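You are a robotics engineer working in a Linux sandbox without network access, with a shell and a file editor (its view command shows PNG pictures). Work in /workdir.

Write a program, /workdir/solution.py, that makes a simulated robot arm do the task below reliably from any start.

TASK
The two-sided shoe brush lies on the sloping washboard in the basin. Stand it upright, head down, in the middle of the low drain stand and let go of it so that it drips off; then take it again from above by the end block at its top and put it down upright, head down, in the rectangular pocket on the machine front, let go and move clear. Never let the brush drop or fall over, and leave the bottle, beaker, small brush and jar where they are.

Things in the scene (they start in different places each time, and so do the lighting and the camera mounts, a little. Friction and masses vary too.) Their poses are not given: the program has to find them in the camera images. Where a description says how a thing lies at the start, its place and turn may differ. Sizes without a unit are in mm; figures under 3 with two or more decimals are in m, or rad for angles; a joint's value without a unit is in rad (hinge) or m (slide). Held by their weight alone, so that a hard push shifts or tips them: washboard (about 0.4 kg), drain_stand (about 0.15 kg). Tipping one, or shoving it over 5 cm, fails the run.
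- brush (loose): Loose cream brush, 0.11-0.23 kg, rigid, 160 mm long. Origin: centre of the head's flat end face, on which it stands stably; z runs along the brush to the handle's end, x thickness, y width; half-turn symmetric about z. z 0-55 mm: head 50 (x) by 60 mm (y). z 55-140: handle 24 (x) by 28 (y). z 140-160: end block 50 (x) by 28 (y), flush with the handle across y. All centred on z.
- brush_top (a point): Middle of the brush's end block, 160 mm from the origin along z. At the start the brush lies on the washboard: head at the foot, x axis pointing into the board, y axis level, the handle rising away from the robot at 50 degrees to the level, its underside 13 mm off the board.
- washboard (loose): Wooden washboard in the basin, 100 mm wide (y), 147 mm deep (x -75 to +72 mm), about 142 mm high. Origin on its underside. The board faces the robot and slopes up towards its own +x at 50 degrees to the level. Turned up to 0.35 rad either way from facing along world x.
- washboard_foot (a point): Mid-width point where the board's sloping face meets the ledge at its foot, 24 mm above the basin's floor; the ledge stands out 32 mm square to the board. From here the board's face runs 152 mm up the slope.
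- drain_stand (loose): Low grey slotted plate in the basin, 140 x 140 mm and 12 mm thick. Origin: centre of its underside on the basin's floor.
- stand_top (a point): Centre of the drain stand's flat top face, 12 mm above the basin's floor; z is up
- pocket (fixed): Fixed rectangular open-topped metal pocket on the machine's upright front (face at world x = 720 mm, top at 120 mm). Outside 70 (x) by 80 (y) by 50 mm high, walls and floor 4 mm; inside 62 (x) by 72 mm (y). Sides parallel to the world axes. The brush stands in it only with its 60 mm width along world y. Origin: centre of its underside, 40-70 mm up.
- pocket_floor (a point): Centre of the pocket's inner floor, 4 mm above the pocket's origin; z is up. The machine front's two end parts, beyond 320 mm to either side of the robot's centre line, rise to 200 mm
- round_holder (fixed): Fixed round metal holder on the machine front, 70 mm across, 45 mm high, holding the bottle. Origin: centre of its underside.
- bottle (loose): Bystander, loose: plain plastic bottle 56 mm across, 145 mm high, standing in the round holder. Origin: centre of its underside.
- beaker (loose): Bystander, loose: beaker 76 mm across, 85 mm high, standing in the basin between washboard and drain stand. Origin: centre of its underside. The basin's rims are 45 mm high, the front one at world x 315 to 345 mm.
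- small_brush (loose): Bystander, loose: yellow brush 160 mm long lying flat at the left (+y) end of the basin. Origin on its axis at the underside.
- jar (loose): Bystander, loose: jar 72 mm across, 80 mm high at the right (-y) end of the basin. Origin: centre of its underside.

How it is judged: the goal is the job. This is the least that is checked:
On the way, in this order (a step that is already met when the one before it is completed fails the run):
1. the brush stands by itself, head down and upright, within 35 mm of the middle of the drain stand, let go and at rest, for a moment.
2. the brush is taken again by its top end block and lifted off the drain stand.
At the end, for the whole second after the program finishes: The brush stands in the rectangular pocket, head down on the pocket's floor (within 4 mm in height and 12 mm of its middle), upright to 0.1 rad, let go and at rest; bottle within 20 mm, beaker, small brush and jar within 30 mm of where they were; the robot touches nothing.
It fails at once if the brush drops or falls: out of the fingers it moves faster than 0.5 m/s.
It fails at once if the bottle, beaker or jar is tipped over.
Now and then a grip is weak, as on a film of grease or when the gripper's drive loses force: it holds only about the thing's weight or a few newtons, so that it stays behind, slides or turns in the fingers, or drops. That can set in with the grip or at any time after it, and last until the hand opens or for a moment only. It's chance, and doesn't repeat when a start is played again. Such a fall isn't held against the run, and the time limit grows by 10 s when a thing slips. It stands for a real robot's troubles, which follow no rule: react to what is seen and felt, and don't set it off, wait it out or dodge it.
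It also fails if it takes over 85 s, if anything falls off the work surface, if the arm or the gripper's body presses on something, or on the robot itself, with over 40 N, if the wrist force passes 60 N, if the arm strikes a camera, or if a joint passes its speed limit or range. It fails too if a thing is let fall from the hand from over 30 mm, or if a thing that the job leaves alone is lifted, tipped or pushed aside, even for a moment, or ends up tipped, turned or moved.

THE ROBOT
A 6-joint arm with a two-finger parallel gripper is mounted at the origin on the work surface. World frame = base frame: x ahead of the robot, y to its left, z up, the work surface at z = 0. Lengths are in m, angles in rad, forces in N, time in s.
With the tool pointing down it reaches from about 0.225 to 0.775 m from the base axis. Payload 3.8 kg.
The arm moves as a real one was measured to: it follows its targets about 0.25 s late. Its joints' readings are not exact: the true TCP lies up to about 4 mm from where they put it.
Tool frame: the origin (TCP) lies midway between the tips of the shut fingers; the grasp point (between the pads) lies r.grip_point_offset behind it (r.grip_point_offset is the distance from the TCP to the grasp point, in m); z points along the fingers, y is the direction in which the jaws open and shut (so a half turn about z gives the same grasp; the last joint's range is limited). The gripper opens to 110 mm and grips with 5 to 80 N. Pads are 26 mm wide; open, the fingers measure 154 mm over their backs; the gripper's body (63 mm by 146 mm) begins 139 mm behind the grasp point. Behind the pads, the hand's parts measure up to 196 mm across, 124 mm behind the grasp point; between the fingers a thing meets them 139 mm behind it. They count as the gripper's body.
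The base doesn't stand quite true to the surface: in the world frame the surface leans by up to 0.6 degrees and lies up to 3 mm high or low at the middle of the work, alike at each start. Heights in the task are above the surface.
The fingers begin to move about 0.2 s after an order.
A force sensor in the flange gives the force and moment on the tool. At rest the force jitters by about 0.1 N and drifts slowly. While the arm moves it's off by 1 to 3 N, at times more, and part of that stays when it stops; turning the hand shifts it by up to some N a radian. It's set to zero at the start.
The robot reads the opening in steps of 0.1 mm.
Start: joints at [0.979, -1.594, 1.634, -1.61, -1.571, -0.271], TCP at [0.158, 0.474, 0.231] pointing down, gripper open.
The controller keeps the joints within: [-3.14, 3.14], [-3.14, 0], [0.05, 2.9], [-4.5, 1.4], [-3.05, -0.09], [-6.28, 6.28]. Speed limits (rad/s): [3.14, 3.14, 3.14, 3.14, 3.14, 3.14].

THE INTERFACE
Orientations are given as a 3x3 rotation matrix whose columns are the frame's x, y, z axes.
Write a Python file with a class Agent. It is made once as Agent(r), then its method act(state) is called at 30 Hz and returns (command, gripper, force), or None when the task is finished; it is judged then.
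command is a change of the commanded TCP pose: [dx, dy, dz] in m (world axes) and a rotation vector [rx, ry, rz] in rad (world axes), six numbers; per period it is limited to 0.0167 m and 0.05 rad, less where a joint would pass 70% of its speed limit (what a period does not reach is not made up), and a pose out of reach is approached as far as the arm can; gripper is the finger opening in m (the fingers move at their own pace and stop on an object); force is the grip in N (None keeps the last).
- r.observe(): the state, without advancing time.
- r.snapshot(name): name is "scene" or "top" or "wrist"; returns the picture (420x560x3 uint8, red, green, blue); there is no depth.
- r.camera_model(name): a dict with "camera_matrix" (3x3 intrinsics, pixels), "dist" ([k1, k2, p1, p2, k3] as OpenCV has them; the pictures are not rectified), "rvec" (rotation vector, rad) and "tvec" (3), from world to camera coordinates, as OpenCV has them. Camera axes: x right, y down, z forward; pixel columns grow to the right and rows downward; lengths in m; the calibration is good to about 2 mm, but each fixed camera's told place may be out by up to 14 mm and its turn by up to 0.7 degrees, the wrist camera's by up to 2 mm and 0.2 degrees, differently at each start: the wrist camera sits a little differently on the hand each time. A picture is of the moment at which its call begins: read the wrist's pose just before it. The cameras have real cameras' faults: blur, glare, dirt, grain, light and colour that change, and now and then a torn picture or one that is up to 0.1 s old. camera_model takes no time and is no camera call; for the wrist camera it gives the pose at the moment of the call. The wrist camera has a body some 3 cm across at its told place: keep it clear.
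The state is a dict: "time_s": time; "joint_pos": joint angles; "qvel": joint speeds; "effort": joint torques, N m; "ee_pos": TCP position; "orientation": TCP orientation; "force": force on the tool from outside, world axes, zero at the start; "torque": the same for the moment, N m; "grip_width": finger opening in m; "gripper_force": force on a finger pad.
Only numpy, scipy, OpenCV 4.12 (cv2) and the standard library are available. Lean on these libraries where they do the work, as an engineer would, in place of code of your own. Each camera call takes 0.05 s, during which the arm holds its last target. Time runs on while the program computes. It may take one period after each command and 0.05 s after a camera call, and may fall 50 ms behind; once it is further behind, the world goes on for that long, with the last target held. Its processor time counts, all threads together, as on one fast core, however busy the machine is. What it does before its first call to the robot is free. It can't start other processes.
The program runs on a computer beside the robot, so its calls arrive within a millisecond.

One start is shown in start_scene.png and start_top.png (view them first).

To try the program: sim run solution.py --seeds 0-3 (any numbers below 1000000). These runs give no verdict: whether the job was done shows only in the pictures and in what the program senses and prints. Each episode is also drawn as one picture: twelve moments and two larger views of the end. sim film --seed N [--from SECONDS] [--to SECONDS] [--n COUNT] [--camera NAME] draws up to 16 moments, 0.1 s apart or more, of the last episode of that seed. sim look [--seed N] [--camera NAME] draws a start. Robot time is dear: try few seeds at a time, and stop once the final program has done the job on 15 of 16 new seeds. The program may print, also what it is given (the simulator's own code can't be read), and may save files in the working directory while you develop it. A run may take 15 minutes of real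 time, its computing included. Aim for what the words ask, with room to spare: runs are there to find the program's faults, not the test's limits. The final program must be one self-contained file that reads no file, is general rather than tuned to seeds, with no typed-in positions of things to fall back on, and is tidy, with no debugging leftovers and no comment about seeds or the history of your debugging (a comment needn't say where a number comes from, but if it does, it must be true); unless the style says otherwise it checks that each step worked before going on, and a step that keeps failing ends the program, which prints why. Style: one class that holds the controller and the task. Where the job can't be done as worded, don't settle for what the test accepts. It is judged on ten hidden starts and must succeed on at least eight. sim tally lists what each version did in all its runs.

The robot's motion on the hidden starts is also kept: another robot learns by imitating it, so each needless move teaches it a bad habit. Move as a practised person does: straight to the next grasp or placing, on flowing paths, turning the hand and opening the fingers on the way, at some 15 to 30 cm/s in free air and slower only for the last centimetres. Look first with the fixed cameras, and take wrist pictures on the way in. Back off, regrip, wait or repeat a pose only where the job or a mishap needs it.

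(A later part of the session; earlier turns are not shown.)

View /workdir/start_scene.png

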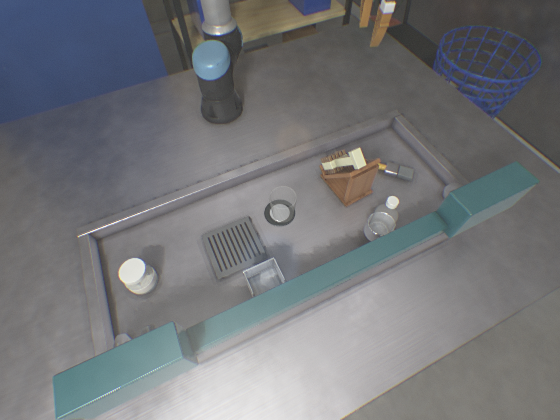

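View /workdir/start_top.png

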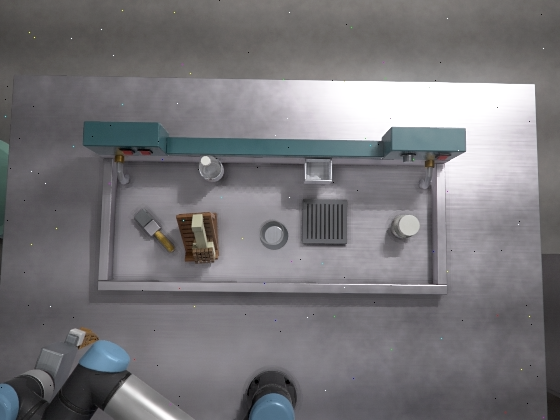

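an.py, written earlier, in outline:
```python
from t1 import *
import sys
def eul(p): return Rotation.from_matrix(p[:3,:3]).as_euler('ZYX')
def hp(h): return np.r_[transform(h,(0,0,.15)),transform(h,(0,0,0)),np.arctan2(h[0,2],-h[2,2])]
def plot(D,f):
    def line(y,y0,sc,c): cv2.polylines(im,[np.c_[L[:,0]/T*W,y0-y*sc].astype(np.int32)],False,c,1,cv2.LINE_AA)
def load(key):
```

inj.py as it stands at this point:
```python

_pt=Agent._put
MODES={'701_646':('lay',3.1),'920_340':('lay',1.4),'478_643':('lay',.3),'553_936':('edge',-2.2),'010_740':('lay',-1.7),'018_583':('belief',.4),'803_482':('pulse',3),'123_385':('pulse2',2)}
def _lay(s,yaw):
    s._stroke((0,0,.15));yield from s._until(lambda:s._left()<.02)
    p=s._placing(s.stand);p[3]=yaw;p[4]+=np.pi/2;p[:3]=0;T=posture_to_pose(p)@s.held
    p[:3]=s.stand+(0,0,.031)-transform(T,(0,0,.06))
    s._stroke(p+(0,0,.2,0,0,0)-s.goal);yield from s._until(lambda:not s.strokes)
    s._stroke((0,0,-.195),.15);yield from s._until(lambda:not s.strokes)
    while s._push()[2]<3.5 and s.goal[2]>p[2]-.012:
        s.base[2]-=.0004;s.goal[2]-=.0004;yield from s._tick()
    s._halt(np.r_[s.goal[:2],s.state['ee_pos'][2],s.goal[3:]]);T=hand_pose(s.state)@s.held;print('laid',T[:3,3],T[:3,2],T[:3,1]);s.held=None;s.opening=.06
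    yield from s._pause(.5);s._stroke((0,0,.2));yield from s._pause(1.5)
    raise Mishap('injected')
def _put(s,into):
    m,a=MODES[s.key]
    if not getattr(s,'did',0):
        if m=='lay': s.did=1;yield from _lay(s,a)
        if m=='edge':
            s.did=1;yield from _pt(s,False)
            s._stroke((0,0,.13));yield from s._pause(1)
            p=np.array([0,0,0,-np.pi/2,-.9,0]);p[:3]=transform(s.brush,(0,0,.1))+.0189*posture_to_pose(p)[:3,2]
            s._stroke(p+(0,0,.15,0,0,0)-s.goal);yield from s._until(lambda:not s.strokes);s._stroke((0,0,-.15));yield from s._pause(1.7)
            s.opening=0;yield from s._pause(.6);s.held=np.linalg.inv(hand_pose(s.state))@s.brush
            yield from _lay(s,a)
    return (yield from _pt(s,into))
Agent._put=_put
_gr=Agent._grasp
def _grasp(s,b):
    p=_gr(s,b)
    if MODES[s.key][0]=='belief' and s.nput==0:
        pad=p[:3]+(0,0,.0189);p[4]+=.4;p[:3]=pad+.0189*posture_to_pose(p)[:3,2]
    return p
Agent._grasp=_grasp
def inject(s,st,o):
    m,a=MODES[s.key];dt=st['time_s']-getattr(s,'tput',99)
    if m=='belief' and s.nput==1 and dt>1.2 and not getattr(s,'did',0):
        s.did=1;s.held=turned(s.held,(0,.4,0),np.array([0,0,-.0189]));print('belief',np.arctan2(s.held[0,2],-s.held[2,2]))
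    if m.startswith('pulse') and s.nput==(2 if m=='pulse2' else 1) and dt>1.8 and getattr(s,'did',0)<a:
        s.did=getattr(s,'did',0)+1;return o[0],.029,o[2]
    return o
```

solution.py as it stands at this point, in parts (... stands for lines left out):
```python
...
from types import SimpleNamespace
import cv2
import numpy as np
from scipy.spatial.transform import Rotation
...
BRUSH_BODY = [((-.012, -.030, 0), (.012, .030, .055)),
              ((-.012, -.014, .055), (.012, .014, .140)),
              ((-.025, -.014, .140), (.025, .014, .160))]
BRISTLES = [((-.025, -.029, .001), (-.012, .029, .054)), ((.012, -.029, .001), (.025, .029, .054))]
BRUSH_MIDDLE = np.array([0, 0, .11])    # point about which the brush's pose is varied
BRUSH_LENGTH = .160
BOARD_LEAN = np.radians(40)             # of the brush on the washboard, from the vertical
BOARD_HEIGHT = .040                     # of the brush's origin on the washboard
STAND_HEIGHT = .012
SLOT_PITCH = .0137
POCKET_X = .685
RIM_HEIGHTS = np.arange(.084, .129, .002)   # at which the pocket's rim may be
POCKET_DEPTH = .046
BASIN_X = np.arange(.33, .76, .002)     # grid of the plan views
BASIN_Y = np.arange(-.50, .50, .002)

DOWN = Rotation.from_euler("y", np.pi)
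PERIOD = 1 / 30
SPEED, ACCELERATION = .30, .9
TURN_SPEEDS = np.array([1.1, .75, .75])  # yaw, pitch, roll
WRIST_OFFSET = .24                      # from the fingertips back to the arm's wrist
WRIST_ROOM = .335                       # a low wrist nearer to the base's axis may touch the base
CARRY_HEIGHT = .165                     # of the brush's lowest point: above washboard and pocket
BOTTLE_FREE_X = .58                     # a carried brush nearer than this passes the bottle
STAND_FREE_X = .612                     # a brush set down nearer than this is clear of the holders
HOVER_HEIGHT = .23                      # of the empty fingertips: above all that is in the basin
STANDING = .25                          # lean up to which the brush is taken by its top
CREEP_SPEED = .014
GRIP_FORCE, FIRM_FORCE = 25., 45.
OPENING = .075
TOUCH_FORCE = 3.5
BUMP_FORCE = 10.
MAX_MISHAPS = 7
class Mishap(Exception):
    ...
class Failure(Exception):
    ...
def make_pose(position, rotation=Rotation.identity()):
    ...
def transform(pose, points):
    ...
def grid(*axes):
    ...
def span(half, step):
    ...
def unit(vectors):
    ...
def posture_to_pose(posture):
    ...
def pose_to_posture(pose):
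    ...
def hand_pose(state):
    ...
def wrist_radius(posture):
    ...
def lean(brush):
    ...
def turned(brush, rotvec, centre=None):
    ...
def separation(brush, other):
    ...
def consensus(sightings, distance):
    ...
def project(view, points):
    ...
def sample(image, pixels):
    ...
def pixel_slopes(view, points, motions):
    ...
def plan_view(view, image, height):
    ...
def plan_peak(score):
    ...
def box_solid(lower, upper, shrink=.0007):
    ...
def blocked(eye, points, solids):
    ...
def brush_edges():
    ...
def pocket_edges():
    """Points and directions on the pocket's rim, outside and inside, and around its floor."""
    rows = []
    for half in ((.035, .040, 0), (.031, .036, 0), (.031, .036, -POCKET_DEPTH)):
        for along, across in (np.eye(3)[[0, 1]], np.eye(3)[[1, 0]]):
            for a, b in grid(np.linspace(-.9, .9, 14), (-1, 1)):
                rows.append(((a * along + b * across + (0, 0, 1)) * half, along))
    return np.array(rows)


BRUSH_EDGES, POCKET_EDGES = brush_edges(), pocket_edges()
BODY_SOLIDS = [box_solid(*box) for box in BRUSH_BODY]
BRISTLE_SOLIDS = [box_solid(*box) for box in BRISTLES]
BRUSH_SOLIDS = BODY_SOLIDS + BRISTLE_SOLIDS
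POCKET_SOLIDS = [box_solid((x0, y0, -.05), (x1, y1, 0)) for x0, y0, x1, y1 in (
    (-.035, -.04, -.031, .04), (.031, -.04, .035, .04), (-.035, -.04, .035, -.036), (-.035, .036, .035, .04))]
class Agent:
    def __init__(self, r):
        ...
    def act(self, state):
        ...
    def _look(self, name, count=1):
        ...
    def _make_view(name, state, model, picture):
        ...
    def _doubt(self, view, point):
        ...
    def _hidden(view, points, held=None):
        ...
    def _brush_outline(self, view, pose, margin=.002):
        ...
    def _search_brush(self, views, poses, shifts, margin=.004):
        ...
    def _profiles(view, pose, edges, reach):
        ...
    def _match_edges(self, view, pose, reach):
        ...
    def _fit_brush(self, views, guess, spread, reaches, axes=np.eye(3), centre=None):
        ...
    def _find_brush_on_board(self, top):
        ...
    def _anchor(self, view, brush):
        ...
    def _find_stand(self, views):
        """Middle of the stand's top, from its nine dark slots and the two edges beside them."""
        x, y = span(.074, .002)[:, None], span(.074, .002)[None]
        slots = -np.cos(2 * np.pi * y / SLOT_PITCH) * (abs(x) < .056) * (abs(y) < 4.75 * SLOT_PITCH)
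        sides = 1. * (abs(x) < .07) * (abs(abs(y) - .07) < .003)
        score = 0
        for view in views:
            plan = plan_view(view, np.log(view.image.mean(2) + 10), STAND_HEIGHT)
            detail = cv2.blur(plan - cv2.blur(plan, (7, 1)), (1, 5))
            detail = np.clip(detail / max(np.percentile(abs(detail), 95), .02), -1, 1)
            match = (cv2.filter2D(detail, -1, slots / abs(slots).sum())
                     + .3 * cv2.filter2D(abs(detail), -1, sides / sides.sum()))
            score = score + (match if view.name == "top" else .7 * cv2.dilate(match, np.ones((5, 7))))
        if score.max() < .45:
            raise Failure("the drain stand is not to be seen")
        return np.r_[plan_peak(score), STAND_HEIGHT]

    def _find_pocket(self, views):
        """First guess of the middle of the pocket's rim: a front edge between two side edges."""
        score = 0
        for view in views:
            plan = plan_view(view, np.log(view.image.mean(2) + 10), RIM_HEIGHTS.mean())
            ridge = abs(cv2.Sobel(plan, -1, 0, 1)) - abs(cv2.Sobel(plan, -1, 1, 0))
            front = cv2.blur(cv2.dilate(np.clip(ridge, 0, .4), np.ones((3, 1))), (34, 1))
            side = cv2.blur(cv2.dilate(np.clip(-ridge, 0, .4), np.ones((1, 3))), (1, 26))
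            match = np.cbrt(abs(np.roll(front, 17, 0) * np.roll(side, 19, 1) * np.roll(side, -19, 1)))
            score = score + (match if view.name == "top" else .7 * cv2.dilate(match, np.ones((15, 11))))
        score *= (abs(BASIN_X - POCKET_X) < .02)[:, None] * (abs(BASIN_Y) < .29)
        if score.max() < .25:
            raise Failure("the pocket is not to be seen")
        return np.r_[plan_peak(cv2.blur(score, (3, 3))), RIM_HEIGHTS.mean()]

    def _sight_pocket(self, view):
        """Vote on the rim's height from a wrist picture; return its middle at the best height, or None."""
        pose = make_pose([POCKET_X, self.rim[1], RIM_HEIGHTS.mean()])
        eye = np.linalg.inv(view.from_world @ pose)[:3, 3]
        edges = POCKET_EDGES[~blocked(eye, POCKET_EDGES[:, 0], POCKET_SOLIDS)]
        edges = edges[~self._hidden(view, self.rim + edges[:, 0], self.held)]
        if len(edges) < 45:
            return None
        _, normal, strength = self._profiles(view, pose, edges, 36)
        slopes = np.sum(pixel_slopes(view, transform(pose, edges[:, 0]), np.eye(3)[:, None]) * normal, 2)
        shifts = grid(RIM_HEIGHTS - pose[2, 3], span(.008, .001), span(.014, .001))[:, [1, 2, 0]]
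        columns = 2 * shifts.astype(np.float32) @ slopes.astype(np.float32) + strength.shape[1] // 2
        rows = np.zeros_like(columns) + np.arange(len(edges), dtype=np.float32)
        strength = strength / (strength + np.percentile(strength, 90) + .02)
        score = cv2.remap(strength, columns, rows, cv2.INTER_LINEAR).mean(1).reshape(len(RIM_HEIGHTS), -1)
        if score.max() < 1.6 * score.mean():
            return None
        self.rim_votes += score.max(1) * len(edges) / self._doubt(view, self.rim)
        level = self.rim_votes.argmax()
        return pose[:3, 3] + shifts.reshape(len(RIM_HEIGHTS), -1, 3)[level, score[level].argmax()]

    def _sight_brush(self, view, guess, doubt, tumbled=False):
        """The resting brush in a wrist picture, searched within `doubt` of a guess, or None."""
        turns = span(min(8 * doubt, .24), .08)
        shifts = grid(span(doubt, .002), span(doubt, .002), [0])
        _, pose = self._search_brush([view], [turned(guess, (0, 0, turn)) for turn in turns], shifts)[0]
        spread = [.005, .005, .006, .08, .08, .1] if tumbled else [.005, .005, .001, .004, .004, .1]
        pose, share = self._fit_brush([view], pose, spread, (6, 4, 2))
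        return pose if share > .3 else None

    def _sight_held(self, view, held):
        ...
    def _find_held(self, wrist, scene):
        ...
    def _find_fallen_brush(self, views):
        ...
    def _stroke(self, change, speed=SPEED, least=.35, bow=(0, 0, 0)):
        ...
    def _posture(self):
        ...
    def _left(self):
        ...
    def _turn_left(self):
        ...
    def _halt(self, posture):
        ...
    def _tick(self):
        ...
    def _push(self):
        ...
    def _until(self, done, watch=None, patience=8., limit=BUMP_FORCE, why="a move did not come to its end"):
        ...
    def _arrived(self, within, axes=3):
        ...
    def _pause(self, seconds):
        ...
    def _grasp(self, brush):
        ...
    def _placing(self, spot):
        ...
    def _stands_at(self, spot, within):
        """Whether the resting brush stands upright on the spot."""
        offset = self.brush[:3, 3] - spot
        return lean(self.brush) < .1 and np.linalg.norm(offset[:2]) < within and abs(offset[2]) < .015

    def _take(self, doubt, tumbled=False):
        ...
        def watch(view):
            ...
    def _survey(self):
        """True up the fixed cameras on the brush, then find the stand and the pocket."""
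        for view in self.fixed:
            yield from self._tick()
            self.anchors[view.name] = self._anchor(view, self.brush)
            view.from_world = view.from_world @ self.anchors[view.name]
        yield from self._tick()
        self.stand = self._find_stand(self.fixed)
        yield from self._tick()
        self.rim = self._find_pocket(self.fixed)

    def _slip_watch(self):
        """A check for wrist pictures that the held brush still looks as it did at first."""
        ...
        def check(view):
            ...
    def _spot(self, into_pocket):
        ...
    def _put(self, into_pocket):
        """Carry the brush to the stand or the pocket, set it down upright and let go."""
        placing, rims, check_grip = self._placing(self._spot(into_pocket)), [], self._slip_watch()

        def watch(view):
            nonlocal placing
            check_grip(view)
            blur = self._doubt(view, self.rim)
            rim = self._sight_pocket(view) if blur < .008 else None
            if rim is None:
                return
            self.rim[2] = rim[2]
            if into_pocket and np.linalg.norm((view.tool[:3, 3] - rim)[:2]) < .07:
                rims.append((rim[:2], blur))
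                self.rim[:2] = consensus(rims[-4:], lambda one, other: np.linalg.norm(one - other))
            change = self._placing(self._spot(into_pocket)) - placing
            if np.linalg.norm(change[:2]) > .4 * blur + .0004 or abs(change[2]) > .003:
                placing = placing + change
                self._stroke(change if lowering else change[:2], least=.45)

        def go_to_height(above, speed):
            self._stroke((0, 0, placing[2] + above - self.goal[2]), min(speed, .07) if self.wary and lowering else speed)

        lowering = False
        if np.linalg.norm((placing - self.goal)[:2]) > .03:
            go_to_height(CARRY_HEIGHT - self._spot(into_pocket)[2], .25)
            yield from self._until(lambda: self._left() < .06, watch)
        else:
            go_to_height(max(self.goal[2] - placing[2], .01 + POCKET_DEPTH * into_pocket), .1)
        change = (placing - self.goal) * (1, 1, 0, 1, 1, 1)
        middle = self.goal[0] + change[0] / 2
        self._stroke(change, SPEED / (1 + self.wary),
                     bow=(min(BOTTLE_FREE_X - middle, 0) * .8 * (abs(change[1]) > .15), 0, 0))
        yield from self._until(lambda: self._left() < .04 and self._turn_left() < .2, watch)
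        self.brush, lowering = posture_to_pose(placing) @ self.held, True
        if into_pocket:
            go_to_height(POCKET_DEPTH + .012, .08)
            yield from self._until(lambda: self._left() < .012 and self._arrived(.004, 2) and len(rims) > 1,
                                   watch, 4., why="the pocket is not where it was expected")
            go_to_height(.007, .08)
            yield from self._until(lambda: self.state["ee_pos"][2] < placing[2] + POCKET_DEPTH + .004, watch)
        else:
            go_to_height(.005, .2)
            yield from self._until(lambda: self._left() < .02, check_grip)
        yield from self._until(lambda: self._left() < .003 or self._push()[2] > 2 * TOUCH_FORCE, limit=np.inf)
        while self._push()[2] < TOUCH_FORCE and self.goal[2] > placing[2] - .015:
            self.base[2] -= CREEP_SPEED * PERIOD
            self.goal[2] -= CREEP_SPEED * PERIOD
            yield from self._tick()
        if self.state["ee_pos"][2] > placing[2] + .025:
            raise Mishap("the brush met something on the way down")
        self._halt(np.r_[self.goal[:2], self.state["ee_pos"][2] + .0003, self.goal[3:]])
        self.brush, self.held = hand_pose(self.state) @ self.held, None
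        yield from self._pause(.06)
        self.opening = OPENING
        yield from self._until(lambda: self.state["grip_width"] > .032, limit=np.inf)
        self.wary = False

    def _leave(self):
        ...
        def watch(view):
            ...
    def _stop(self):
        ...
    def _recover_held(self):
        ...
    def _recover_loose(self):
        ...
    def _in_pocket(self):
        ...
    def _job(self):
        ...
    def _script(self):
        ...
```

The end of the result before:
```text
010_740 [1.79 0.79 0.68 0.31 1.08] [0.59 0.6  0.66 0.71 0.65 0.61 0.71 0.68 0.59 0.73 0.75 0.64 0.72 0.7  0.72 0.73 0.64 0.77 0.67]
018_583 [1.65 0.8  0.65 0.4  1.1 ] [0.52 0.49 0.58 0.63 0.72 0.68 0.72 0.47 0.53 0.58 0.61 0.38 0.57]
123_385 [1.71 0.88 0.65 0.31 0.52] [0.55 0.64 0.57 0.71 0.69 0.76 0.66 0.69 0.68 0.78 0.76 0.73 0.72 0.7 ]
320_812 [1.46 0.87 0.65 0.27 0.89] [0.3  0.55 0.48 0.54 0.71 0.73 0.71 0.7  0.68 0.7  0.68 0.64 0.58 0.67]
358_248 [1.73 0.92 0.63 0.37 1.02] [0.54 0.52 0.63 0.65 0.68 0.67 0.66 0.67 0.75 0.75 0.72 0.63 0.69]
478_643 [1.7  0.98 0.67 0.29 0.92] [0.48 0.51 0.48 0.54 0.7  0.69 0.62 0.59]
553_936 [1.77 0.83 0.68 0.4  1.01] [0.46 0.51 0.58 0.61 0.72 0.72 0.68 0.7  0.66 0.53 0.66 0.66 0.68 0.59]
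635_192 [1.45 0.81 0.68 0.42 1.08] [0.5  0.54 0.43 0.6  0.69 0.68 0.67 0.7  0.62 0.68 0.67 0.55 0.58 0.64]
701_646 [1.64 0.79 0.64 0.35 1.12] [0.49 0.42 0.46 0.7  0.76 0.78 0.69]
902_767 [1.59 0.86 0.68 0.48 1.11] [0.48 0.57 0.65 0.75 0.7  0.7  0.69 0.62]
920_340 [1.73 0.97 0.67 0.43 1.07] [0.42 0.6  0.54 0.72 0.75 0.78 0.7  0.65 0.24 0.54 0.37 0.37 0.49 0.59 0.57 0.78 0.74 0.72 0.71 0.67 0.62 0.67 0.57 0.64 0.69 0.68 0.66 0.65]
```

```bash
cd /workdir; sed -i 's/if score.max() < .45:/if score.max() < 1.05:/; s/if score.max() < .25:/if score.max() < .35:/; s/return pose if share > .3 else/return pose if share > .36 else/' solution.py; sed -i "s/('edge',-2.2)/('edge',1.9)/" inj.py; cat solution.py devtail.py inj.py > dev.py; sim run dev.py --seeds 10-11; for k in 2 7; do sim run dev.py --seeds $k-$k; done
```

```text
seed 10: stopped at 52.70 s: the program stopped with an error, or used up its computing time (52.7 s, 2.23 s of it while the program computed)
  peaks (forces smoothed over 0.04 s; joint_speed as a share of its limit): {'wrist_N': 8.42, 'joint_speed': 0.54}
  printed:
    Traceback (most recent call last):
      File "/workdir/dev.py", line 909, in act
        if s.sent is not None: s.w('L',[st['time_s'],*s.sent[:3,3],*st['ee_pos'],*st['force'],st['grip_width'],st['gripper_force'],s.opening,*st['qvel'],*st['torque']])
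                               ~~~^^^^^^^^^^^^^^^^^^^^^^^^^^^^^^^^^^^^^^^^^^^^^^^^^^^^^^^^^^^^^^^^^^^^^^^^^^^^^^^^^^^^^^^^^^^^^^^^^^^^^^^^^^^^^^^^^^^^^^^^^^^^^^^^^^^^^^
      File "/workdir/dev.py", line 883, in w
        pickle.dump(o,s.f);s.f.flush()
                           ~~~~~~~~~^^
    OSError: [Errno 27] File too large
    553_936
      put down at [-0.0001 -0.      0.0014] 
    laid [0.5274 0.1172 0.0472] [-0.3237  0.9461 -0.    ] [0.0002 0.0001 1.    ]
    26.4 s: injected
    fallen [0.5272 0.1318 0.0492] [-0.3134  0.9418 -0.1216] [-0.0419  0.1142  0.9926]
    41.4 s: the brush slipped in the fingers
    found held [-0.0464  0.002  -0.0346] -1.063408992614396
    found held [-0.0472  0.0022 -0.0352] -1.1352477049627692
      put down at [ 0.0002 -0.0001  0.0004] 
    ^^^^^^^^^^^^^^^^^^^
      File "/workdir/dev.py", line 655, in _take
        yield from self._until(lambda: self._arrived(.012), watch)
      File "/workdir/dev.py", line 571, in _until
        watch(self._look("wrist"))
              ~~~~~~~~~~^^^^^^^^^
      File "/workdir/dev.py", line 234, in _look
        view = self._make_view(name, state, model, pictures[0] if count == 1 else np.median(pictures, 0))
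      File "/workdir/dev.py", line 885, in _make_view
        s.w('V',dict(name=name,state=state,model=model,pic=picture.astype(np.uint8),held=s.held,brush=s.brush,rim=s.rim,prev=s.previous,ph=s.ph,anchors=s.anchors,res=[]))
        ~~~^^^^^^^^^^^^^^^^^^^^^^^^^^^^^^^^^^^^^^^^^^^^^^^^^^^^^^^^^^^^^^^^^^^^^^^^^^^^^^^^^^^^^^^^^^^^^^^^^^^^^^^^^^^^^^^^^^^^^^^^^^^^^^^^^^^^^^^^^^^^^^^^^^^^^^^^^^^^^^^
      File "/workdir/dev.py", line 883, in w
        pickle.dump(o,s.f);s.f.flush()
        ~~~~~~~~~~~^^^^^^^
    OSError: [Errno 27] File too large
    
    Exception ignored in: <_io.BufferedWriter name='d/r553_936.pk'>
    OSError: [Errno 27] File too large
seed 11: ran (19.82 s, 0.23 s of it while the program computed)
  peaks (forces smoothed over 0.04 s; joint_speed as a share of its limit): {'wrist_N': 22.81, 'joint_speed': 0.44}
  printed:
    123_385
      put down at [ 0.0002 -0.0001 -0.    ] 
    14.9 s: the brush slipped in the fingers
    found held [-0.0004 -0.0002 -0.0166] -0.018051277622891035
      put down at [-0.0001 -0.      0.0117] 
    Done: the brush stands in the pocket.
    take 0.4 put 5.6 take 9.9 put 12.4 put 15.6 stand [0.564 0.212 0.012] rim [ 0.683 -0.097  0.108]
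      final [ 0.0011 -0.0022  0.0115] lean 0.001
seed 10 drawn, picture: /workdir/pics/film_40_10.png
seed 11 drawn, picture: /workdir/pics/film_40_11.png
2 run
seed 2: ran (47.99 s, 2.08 s of it while the program computed)
  peaks (forces smoothed over 0.04 s; joint_speed as a share of its limit): {'wrist_N': 13.23, 'joint_speed': 0.49}
  printed:
    010_740
    laid [0.4758 0.1895 0.041 ] [-0.129  -0.9916 -0.0001] [ 0.9916 -0.129   0.0001]
    14.3 s: injected
    fallen [0.4564 0.1878 0.03  ] [-0.0408 -0.9985 -0.0358] [ 0.9985 -0.0394 -0.0382]
    26.6 s: the hand bumped into something
    found held [-0.0289  0.     -0.0317] -1.0554243518169728
    found held [-0.0294  0.0002 -0.0328] -1.0558520318861786
      put down at [-0.     -0.     -0.0006] 
      put down at [-0.0001  0.      0.005 ] 
    Done: the brush stands in the pocket.
    take 0.4 take 19.9 put 26.5 put 31.0 take 38.0 put 41.1 stand [0.468 0.13  0.012] rim [ 0.682 -0.153  0.102]
      final [-0.0008 -0.      0.0048] lean 0.002
seed 2 drawn, picture: /workdir/pics/film_41_2.png
1 run
seed 7: ran (20.85 s, 0.2 s of it while the program computed)
  peaks (forces smoothed over 0.04 s; joint_speed as a share of its limit): {'wrist_N': 9.52, 'joint_speed': 0.37}
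  printed:
    803_482
    6.4 s: the brush slipped in the fingers
    found held [-0.0208  0.0004 -0.0224] -0.7489872776418429
      put down at [ 0.0002 -0.0001 -0.0001] 
      put down at [ 0.     -0.     -0.0027] 
    Done: the brush stands in the pocket.
    take 0.3 put 4.2 put 7.2 take 11.5 put 14.1 stand [ 0.558 -0.1    0.012] rim [0.685 0.135 0.11 ]
      final [-0.0003  0.0006 -0.0029] lean 0.002
seed 7 drawn, picture: /workdir/pics/film_42_7.png
1 run
```

```bash
cd /workdir; python3 an.py 123_385 12 30 | cut -c1-130
```

View /workdir/pics/o.png

```text
12.40 z0.142  H [ 0.0001 -0.0001 -0.0207  0.0024 -0.0001  0.1293 -0.0153] 0.69 [ 0.0001 -0.02   -0.001 ]
12.62 z0.142  H [ 0.0002  0.0003 -0.0205  0.0025  0.0001  0.1295 -0.0153] 0.72 [ 0.0001 -0.02   -0.001 ]
12.83 z0.156  H [ 0.0002  0.0003 -0.0205  0.0026  0.0001  0.1295 -0.0163] 0.73 [ 0.0001 -0.02   -0.001 ]
13.05 z0.192  H [ 0.0003  0.0001 -0.0202  0.0025 -0.0001  0.1298 -0.0143] 0.74 [ 0.0001 -0.02   -0.001 ]
13.27 z0.237  H [ 0.0004  0.0001 -0.0202  0.0024 -0.0001  0.1298 -0.014 ] 0.74 [ 0.0001 -0.02   -0.001 ]
13.48 z0.275  H [ 0.0003  0.0003 -0.0203  0.0025  0.0002  0.1297 -0.0141] 0.74 [ 0.0001 -0.02   -0.001 ]
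13.70 z0.291  H [ 0.0003  0.0004 -0.0205  0.0025  0.0002  0.1295 -0.0147] 0.77 [ 0.0001 -0.02   -0.001 ]
13.92 z0.294  H [ 0.0002  0.0004 -0.0206  0.0024  0.0002  0.1294 -0.0148] 0.77 [ 0.0001 -0.02   -0.001 ]
14.13 z0.295  H [ 0.0001  0.0004 -0.0207  0.0024  0.0003  0.1293 -0.0147] 0.77 [ 0.0001 -0.02   -0.001 ]
14.35 z0.295  H [ 0.0001 -0.0001 -0.0207  0.0024  0.      0.1292 -0.0151] 0.76 [ 0.0001 -0.02   -0.001 ]
14.57 z0.295  H [-0.0002 -0.0003 -0.016   0.0021 -0.0004  0.1339 -0.0157] 0.72 [ 0.0001 -0.02   -0.001 ]
14.78 z0.294  H [ 0.0002 -0.0003 -0.0153  0.0019 -0.0004  0.1347 -0.0114] 0.69 P [ 0.686 -0.103  0.112] [ 0.0001 -0.02   -0.001 ]
14.87 z0.291  H [ 0.0002 -0.0003 -0.0155  0.0016 -0.0004  0.1345 -0.0093] 0.66 [ 0.0001 -0.02   -0.001 ]
15.32 z0.279  H [-0.0004 -0.0002 -0.0166  0.0023 -0.0003  0.1334 -0.0181] 1.00 [ 0.0001 -0.02   -0.001 ]
15.62 z0.279  H [-0.0001 -0.0001 -0.0159  0.0025 -0.0001  0.1341 -0.0176] 0.72 P [ 0.683 -0.097  0.116] [-0.0004 -0.0166 -0.0181]
15.84 z0.279  H [-0.0001 -0.0002 -0.0157  0.0026 -0.0003  0.1342 -0.0175] 0.75 P [ 0.681 -0.098  0.098] [-0.0004 -0.0166 -0.0181]
16.06 z0.272  H [-0.0001 -0.0001 -0.0159  0.0026 -0.      0.134  -0.018 ] 0.74 P [ 0.682 -0.1    0.098] [-0.0004 -0.0166 -0.0181]
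16.27 z0.257  H [-0.0001 -0.0003 -0.0158  0.0025 -0.0004  0.1342 -0.0172] 0.75 P [ 0.683 -0.095  0.108] [-0.0004 -0.0166 -0.0181]
18.09 z0.243  B [ 0.683  -0.0985  0.0733][ 0.0017  0.0005 -0.0004] 
18.31 z0.271  B [ 0.6841 -0.0992  0.0735][-0.0131  0.0004  0.0004]
```

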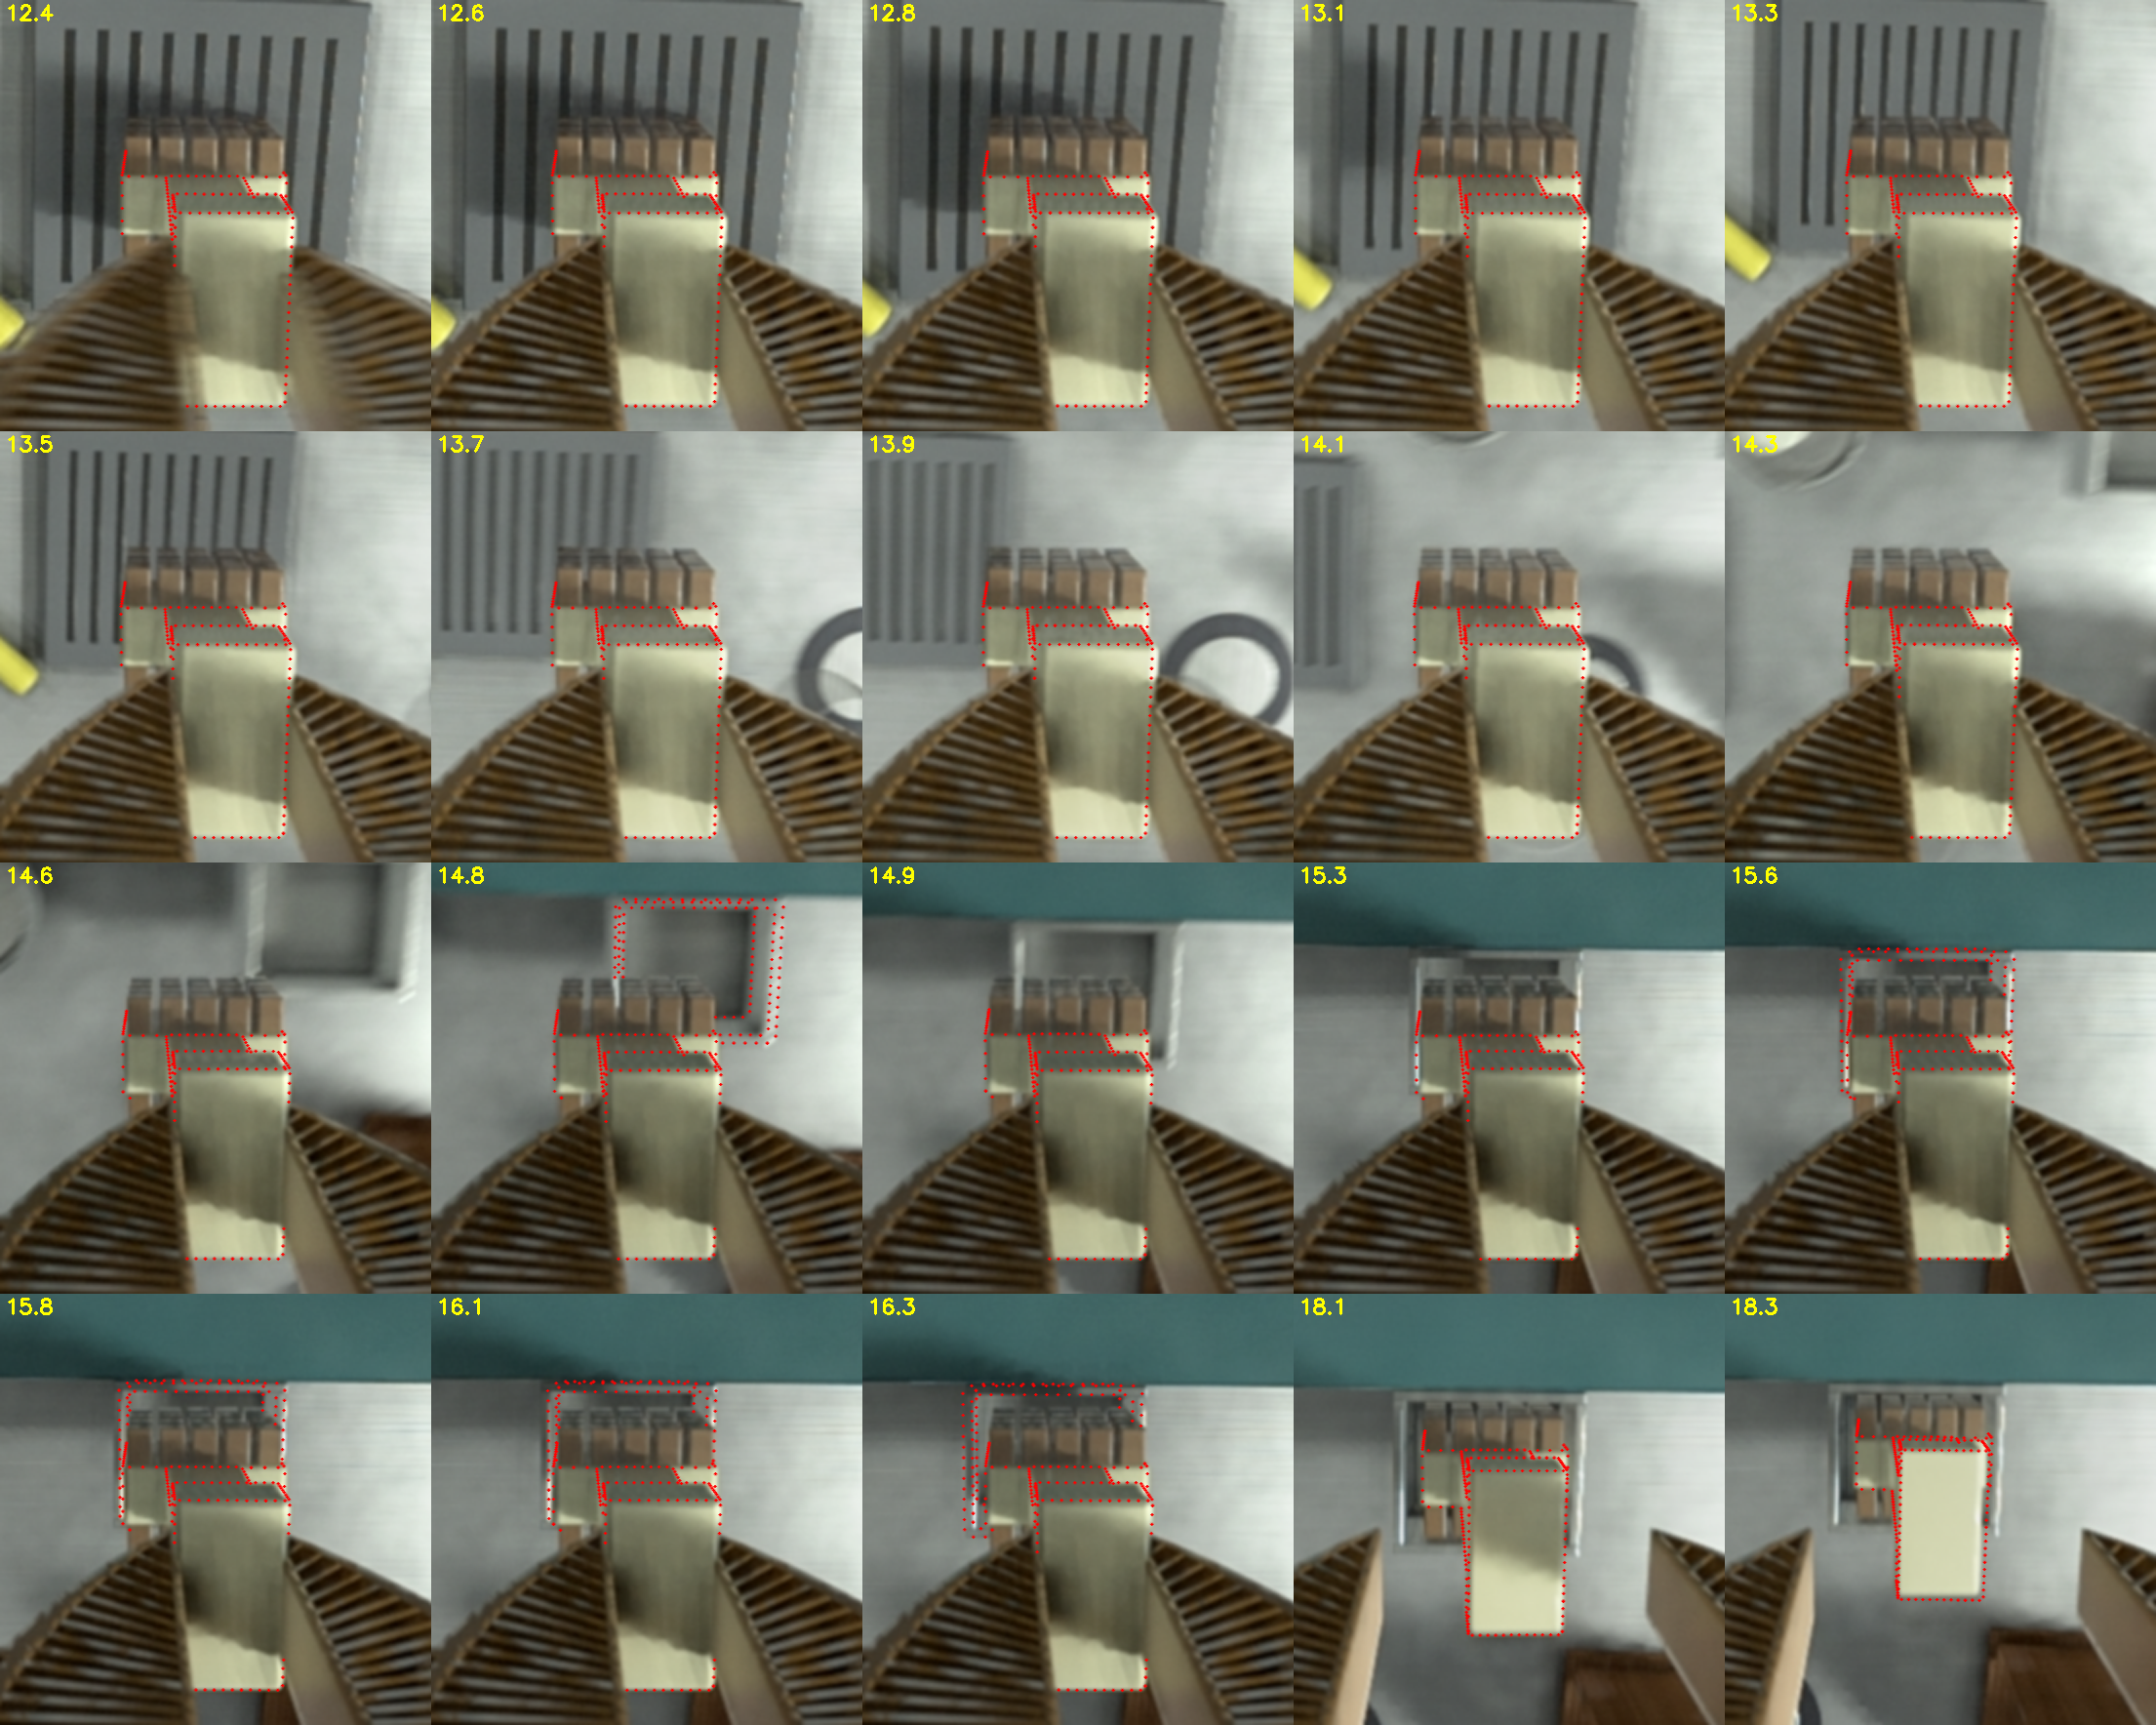

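```bash
cd /workdir; python3 - <<'E'
exec(open('ed.py').read())
between('    def _sight_pocket','    def _sight_brush','''    def _sight_pocket(self, view, doubt):
        """Vote on the rim's height from a picture; return its middle at the best height, or None."""
        pose = make_pose(self.rim)
        eye = np.linalg.inv(view.from_world)[:3, 3]
        edges = POCKET_EDGES[~blocked(eye - self.rim, POCKET_EDGES[:, 0], POCKET_SOLIDS)]
        points = self.rim + edges[:, 0]
        edges = edges[~self._hidden(view, points, self.held) & ~blocked(eye, points - (.001, 0, 0), [FRONT_SOLID])]
        count = len(edges)
        if count < 45:
            return None
        # The machine front's top edge shifts with the pocket sideways, but keeps its known height.
        front = [((POCKET_HALF[0], y, FRONT_TOP - self.rim[2]), (0, 1, 0)) for y in span(.08, .005)]
        edges = np.vstack([edges, front])
        _, normal, strength = self._profiles(view, pose, edges, 36)
        slopes = np.sum(pixel_slopes(view, self.rim + edges[:, 0], np.eye(3)[:, None]) * normal, 2)
        slopes[2, count:] = 0
        shifts = grid(RIM_HEIGHTS - self.rim[2], POCKET_X - self.rim[0] + span(.009, .001), span(.014, .001))[:, [1, 2, 0]]
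        columns = (2 * shifts @ slopes + strength.shape[1] // 2).astype(np.float32)
        rows = np.zeros_like(columns) + np.arange(len(edges), dtype=np.float32)
        strength = strength / (strength + np.percentile(strength, 90) + .02)
        score = cv2.remap(strength, columns, rows, cv2.INTER_LINEAR).mean(1).reshape(len(RIM_HEIGHTS), -1)
        if score.max() < 1.6 * score.mean():
            return None
        self.rim_votes += score.max(1) * count / doubt
        level = self.rim_votes.argmax()
        return self.rim + shifts.reshape(len(RIM_HEIGHTS), -1, 3)[level, score[level].argmax()]

''')
sub('POCKET_X = .685','FRONT_X, FRONT_TOP = .720, .120           # the machine front\nPOCKET_HALF = (.035, .040)\nPOCKET_X = FRONT_X - POCKET_HALF[0]')
sub('for half in ((.035, .040, 0),','for half in ((*POCKET_HALF, 0),')
sub('\n\n\nclass Agent','\nFRONT_SOLID = box_solid((FRONT_X, -1, 0), (1, 1, FRONT_TOP))\n\n\nclass Agent')
sub('self._sight_pocket(view) if','self._sight_pocket(view, blur) if')
save()
E
cat > t6.py <<'E'
from an import *
TR={'635_192':.0967,'320_812':.1003,'010_740':.107,'920_340':.1035,'358_248':.1142,'553_936':.1153,'123_385':.116,'478_643':.1028,'018_583':.1183,'803_482':.1073,'701_646':.1195}
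for k,z in TR.items():
    D=load(k);an=D['V'][-1]['anchors'];V=[mkv(dict(w,anchors=an)) for w in D['V'][:2]];r0=A._find_pocket(V)
    A.rim=r0.copy();A.held=None;A.rim_votes=np.zeros(len(RIM_HEIGHTS));o=A._sight_pocket(V[1],.001);vs=A.rim_votes.copy();s=''
    A.rim_votes=vs*0
    for w in D['V']:
        if w['name']=='wrist' and w['ph']=='put' and w['rim'] is not None:
            v=mkv(w);A.previous=w['prev'];A.held=w['held'];A.rim=w['rim'];b=A._doubt(v,A.rim)
            if b<.008:
                old=A.rim_votes.copy();q=A._sight_pocket(v,b)
                if q is not None: s+=' %d'%round((RIM_HEIGHTS[(A.rim_votes-old).argmax()]-z)*1e3)
    print(k,'scene',None if o is None else ((o-[.685,D['V'][-1]['rim'][1],z])*1e3).round(),'ptp',int(np.ptp(vs)),'| wrist %.0f ptp %d'%((RIM_HEIGHTS[A.rim_votes.argmax()]-z)*1e3,np.ptp(A.rim_votes)),s)
D=load('123_385')
for w in D['V'][-2:]:
    print(A._fit_brush([mkv(w)],w['brush'],[.005,.005,.01,.004,.004,.1],(6,4,2))[0][:3,3])
L=D['L'];print(L[(L[:,0]>16.5)&(L[:,0]<17.7)][::2,[0,3,6,7,8,9,10,11]])
E
python3 t6.py
```

```text
635_192 scene [ 4. -2. 15.] ptp 15236 | wrist 1 ptp 81013  -3 -3 -1 1 1 1 1 3 5 1 11 9 3 9 5
320_812 scene [-0.  3.  4.] ptp 8932 | wrist 6 ptp 51030  0 2 2 4 4 10 -2 20 8 8 6 8 14 6 6 6
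010_740 scene [-2.  2.  7.] ptp 17821 | wrist 1 ptp 131956  5 3 3 3 3 1 -1 -1 -1 21 19 3 -3 9 7 13 7
920_340 scene [-0. -6.  7.] ptp 12175 | wrist 1 ptp 96026  23 -1 -1 -1 1 3 -1 -5 -5 -5 1 -1 -1 -1 -1 1 9 11 17 1 3 7 -19 7 3
358_248 scene [ 6. -6.  6.] ptp 9533 | wrist 4 ptp 81239  0 0 4 4 6 6 10 8 14 6 2 4 4 14 4
553_936 scene [ 3. -2.  9.] ptp 14826 | wrist 5 ptp 65456  5 5 5 3 3 3 3
123_385 scene [-1.  1.  2.] ptp 7143 | wrist 6 ptp 22188  10 -4 6 6 -4 4 4 8 6
Traceback (most recent call last):
  File "/workdir/t6.py", line 13, in <module>
    print(k,'scene',None if o is None else ((o-[.685,D['V'][-1]['rim'][1],z])*1e3).round(),'ptp',int(np.ptp(vs)),'| wrist %.0f ptp %d'%((RIM_HEIGHTS[A.rim_votes.argmax()]-z)*1e3,np.ptp(A.rim_votes)),s)
                                                     ~~~~~~~~~~~~~~~~~^^^
TypeError: 'NoneType' object is not subscriptable
```

```bash
cd /workdir; python3 - <<'E'
exec(open('ed.py').read())
sub('''        self.rim = self._find_pocket(self.fixed)
''','''        self.rim = self._find_pocket(self.fixed)
        yield from self._tick()
        self._sight_pocket(self.fixed[1], .001)
''')
sub('placing[2] - .015:','placing[2] - .025:')
sub('go_to_height(.007, .08)','go_to_height(.005, .08)')
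sub('abs(offset[2]) < .015','abs(offset[2]) < .025')
save()
E
sed -i "s/,'478_643':.1028//; s/,'701_646':.1195//" t6.py; python3 t6.py | tail -25
```

```text
358_248 scene [ 6. -6.  6.] ptp 9533 | wrist 4 ptp 81239  0 0 4 4 6 6 10 8 14 6 2 4 4 14 4
553_936 scene [ 3. -2.  9.] ptp 14826 | wrist 5 ptp 65456  5 5 5 3 3 3 3
123_385 scene [-1.  1.  2.] ptp 7143 | wrist 6 ptp 22188  10 -4 6 6 -4 4 4 8 6
018_583 scene [  8.   1. -12.] ptp 5527 | wrist -2 ptp 28678  -2 -10 -2 -2 -2 -2 4 4 8 10 10 10 4 0 8 4 -2 0 -24 10 0
803_482 scene [ 1. -5.  9.] ptp 13013 | wrist -1 ptp 187040  -19 3 -1 -1 -3 -3 13 -3 -3 -1 -1 -1 -1 -1 -1 -1 -1 11 5 15 3 5 5 15 3
[ 0.683  -0.0984  0.0732]
[ 0.6819 -0.0994  0.0634]
[[16.525   0.2277  0.2406 -1.9526  1.1987 -0.3798  0.0262 25.0419]
 [16.5917  0.2248  0.2372 -1.9174  1.5927 -0.7     0.0272 11.6854]
 [16.6583  0.2211  0.234  -2.4682  1.6874 -0.6241  0.0251 45.0057]
 [16.725   0.2168  0.2309 -2.7078  1.7374 -0.8125  0.0251 44.9999]
 [16.7917  0.2128  0.2278 -2.5382  1.3826 -0.9017  0.0251 45.    ]
 [16.8583  0.2092  0.2244 -1.8624  2.1203  0.1083  0.0251 44.9999]
 [16.925   0.2062  0.2207 -1.9928  1.6155 -0.4171  0.0251 45.0001]
 [16.9917  0.2036  0.2169 -1.6661  1.8495 -1.2018  0.0251 44.9999]
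 [17.0583  0.2013  0.2134 -2.1701  0.8218 -1.1156  0.0251 44.9997]
 [17.125   0.2001  0.2101 -1.9842  0.9073 -1.325   0.0251 44.9998]
 [17.1917  0.2074  0.2071 -0.5705 -1.4443 12.4103  0.0251 45.0059]
 [17.2583  0.2074  0.2065 -6.2047 -1.2472 25.5995  0.0251 45.0359]
 [17.325   0.2074  0.2068 -5.5398 -0.9228 19.3116  0.0251 45.0398]
 [17.3917  0.2074  0.207  -3.6945 -0.3368 11.9826  0.0251 45.0229]
 [17.4583  0.2074  0.2072 -2.6506  0.0873  6.937   0.0251 45.0106]
 [17.525   0.2079  0.2069 -1.161   1.2769 -0.3096  0.0394  0.    ]
 [17.5917  0.2115  0.2069 -1.3317  1.6085  0.0057  0.0626  0.    ]
 [17.6583  0.2181  0.2072 -1.4     1.3453 -0.4458  0.072   0.    ]]
```

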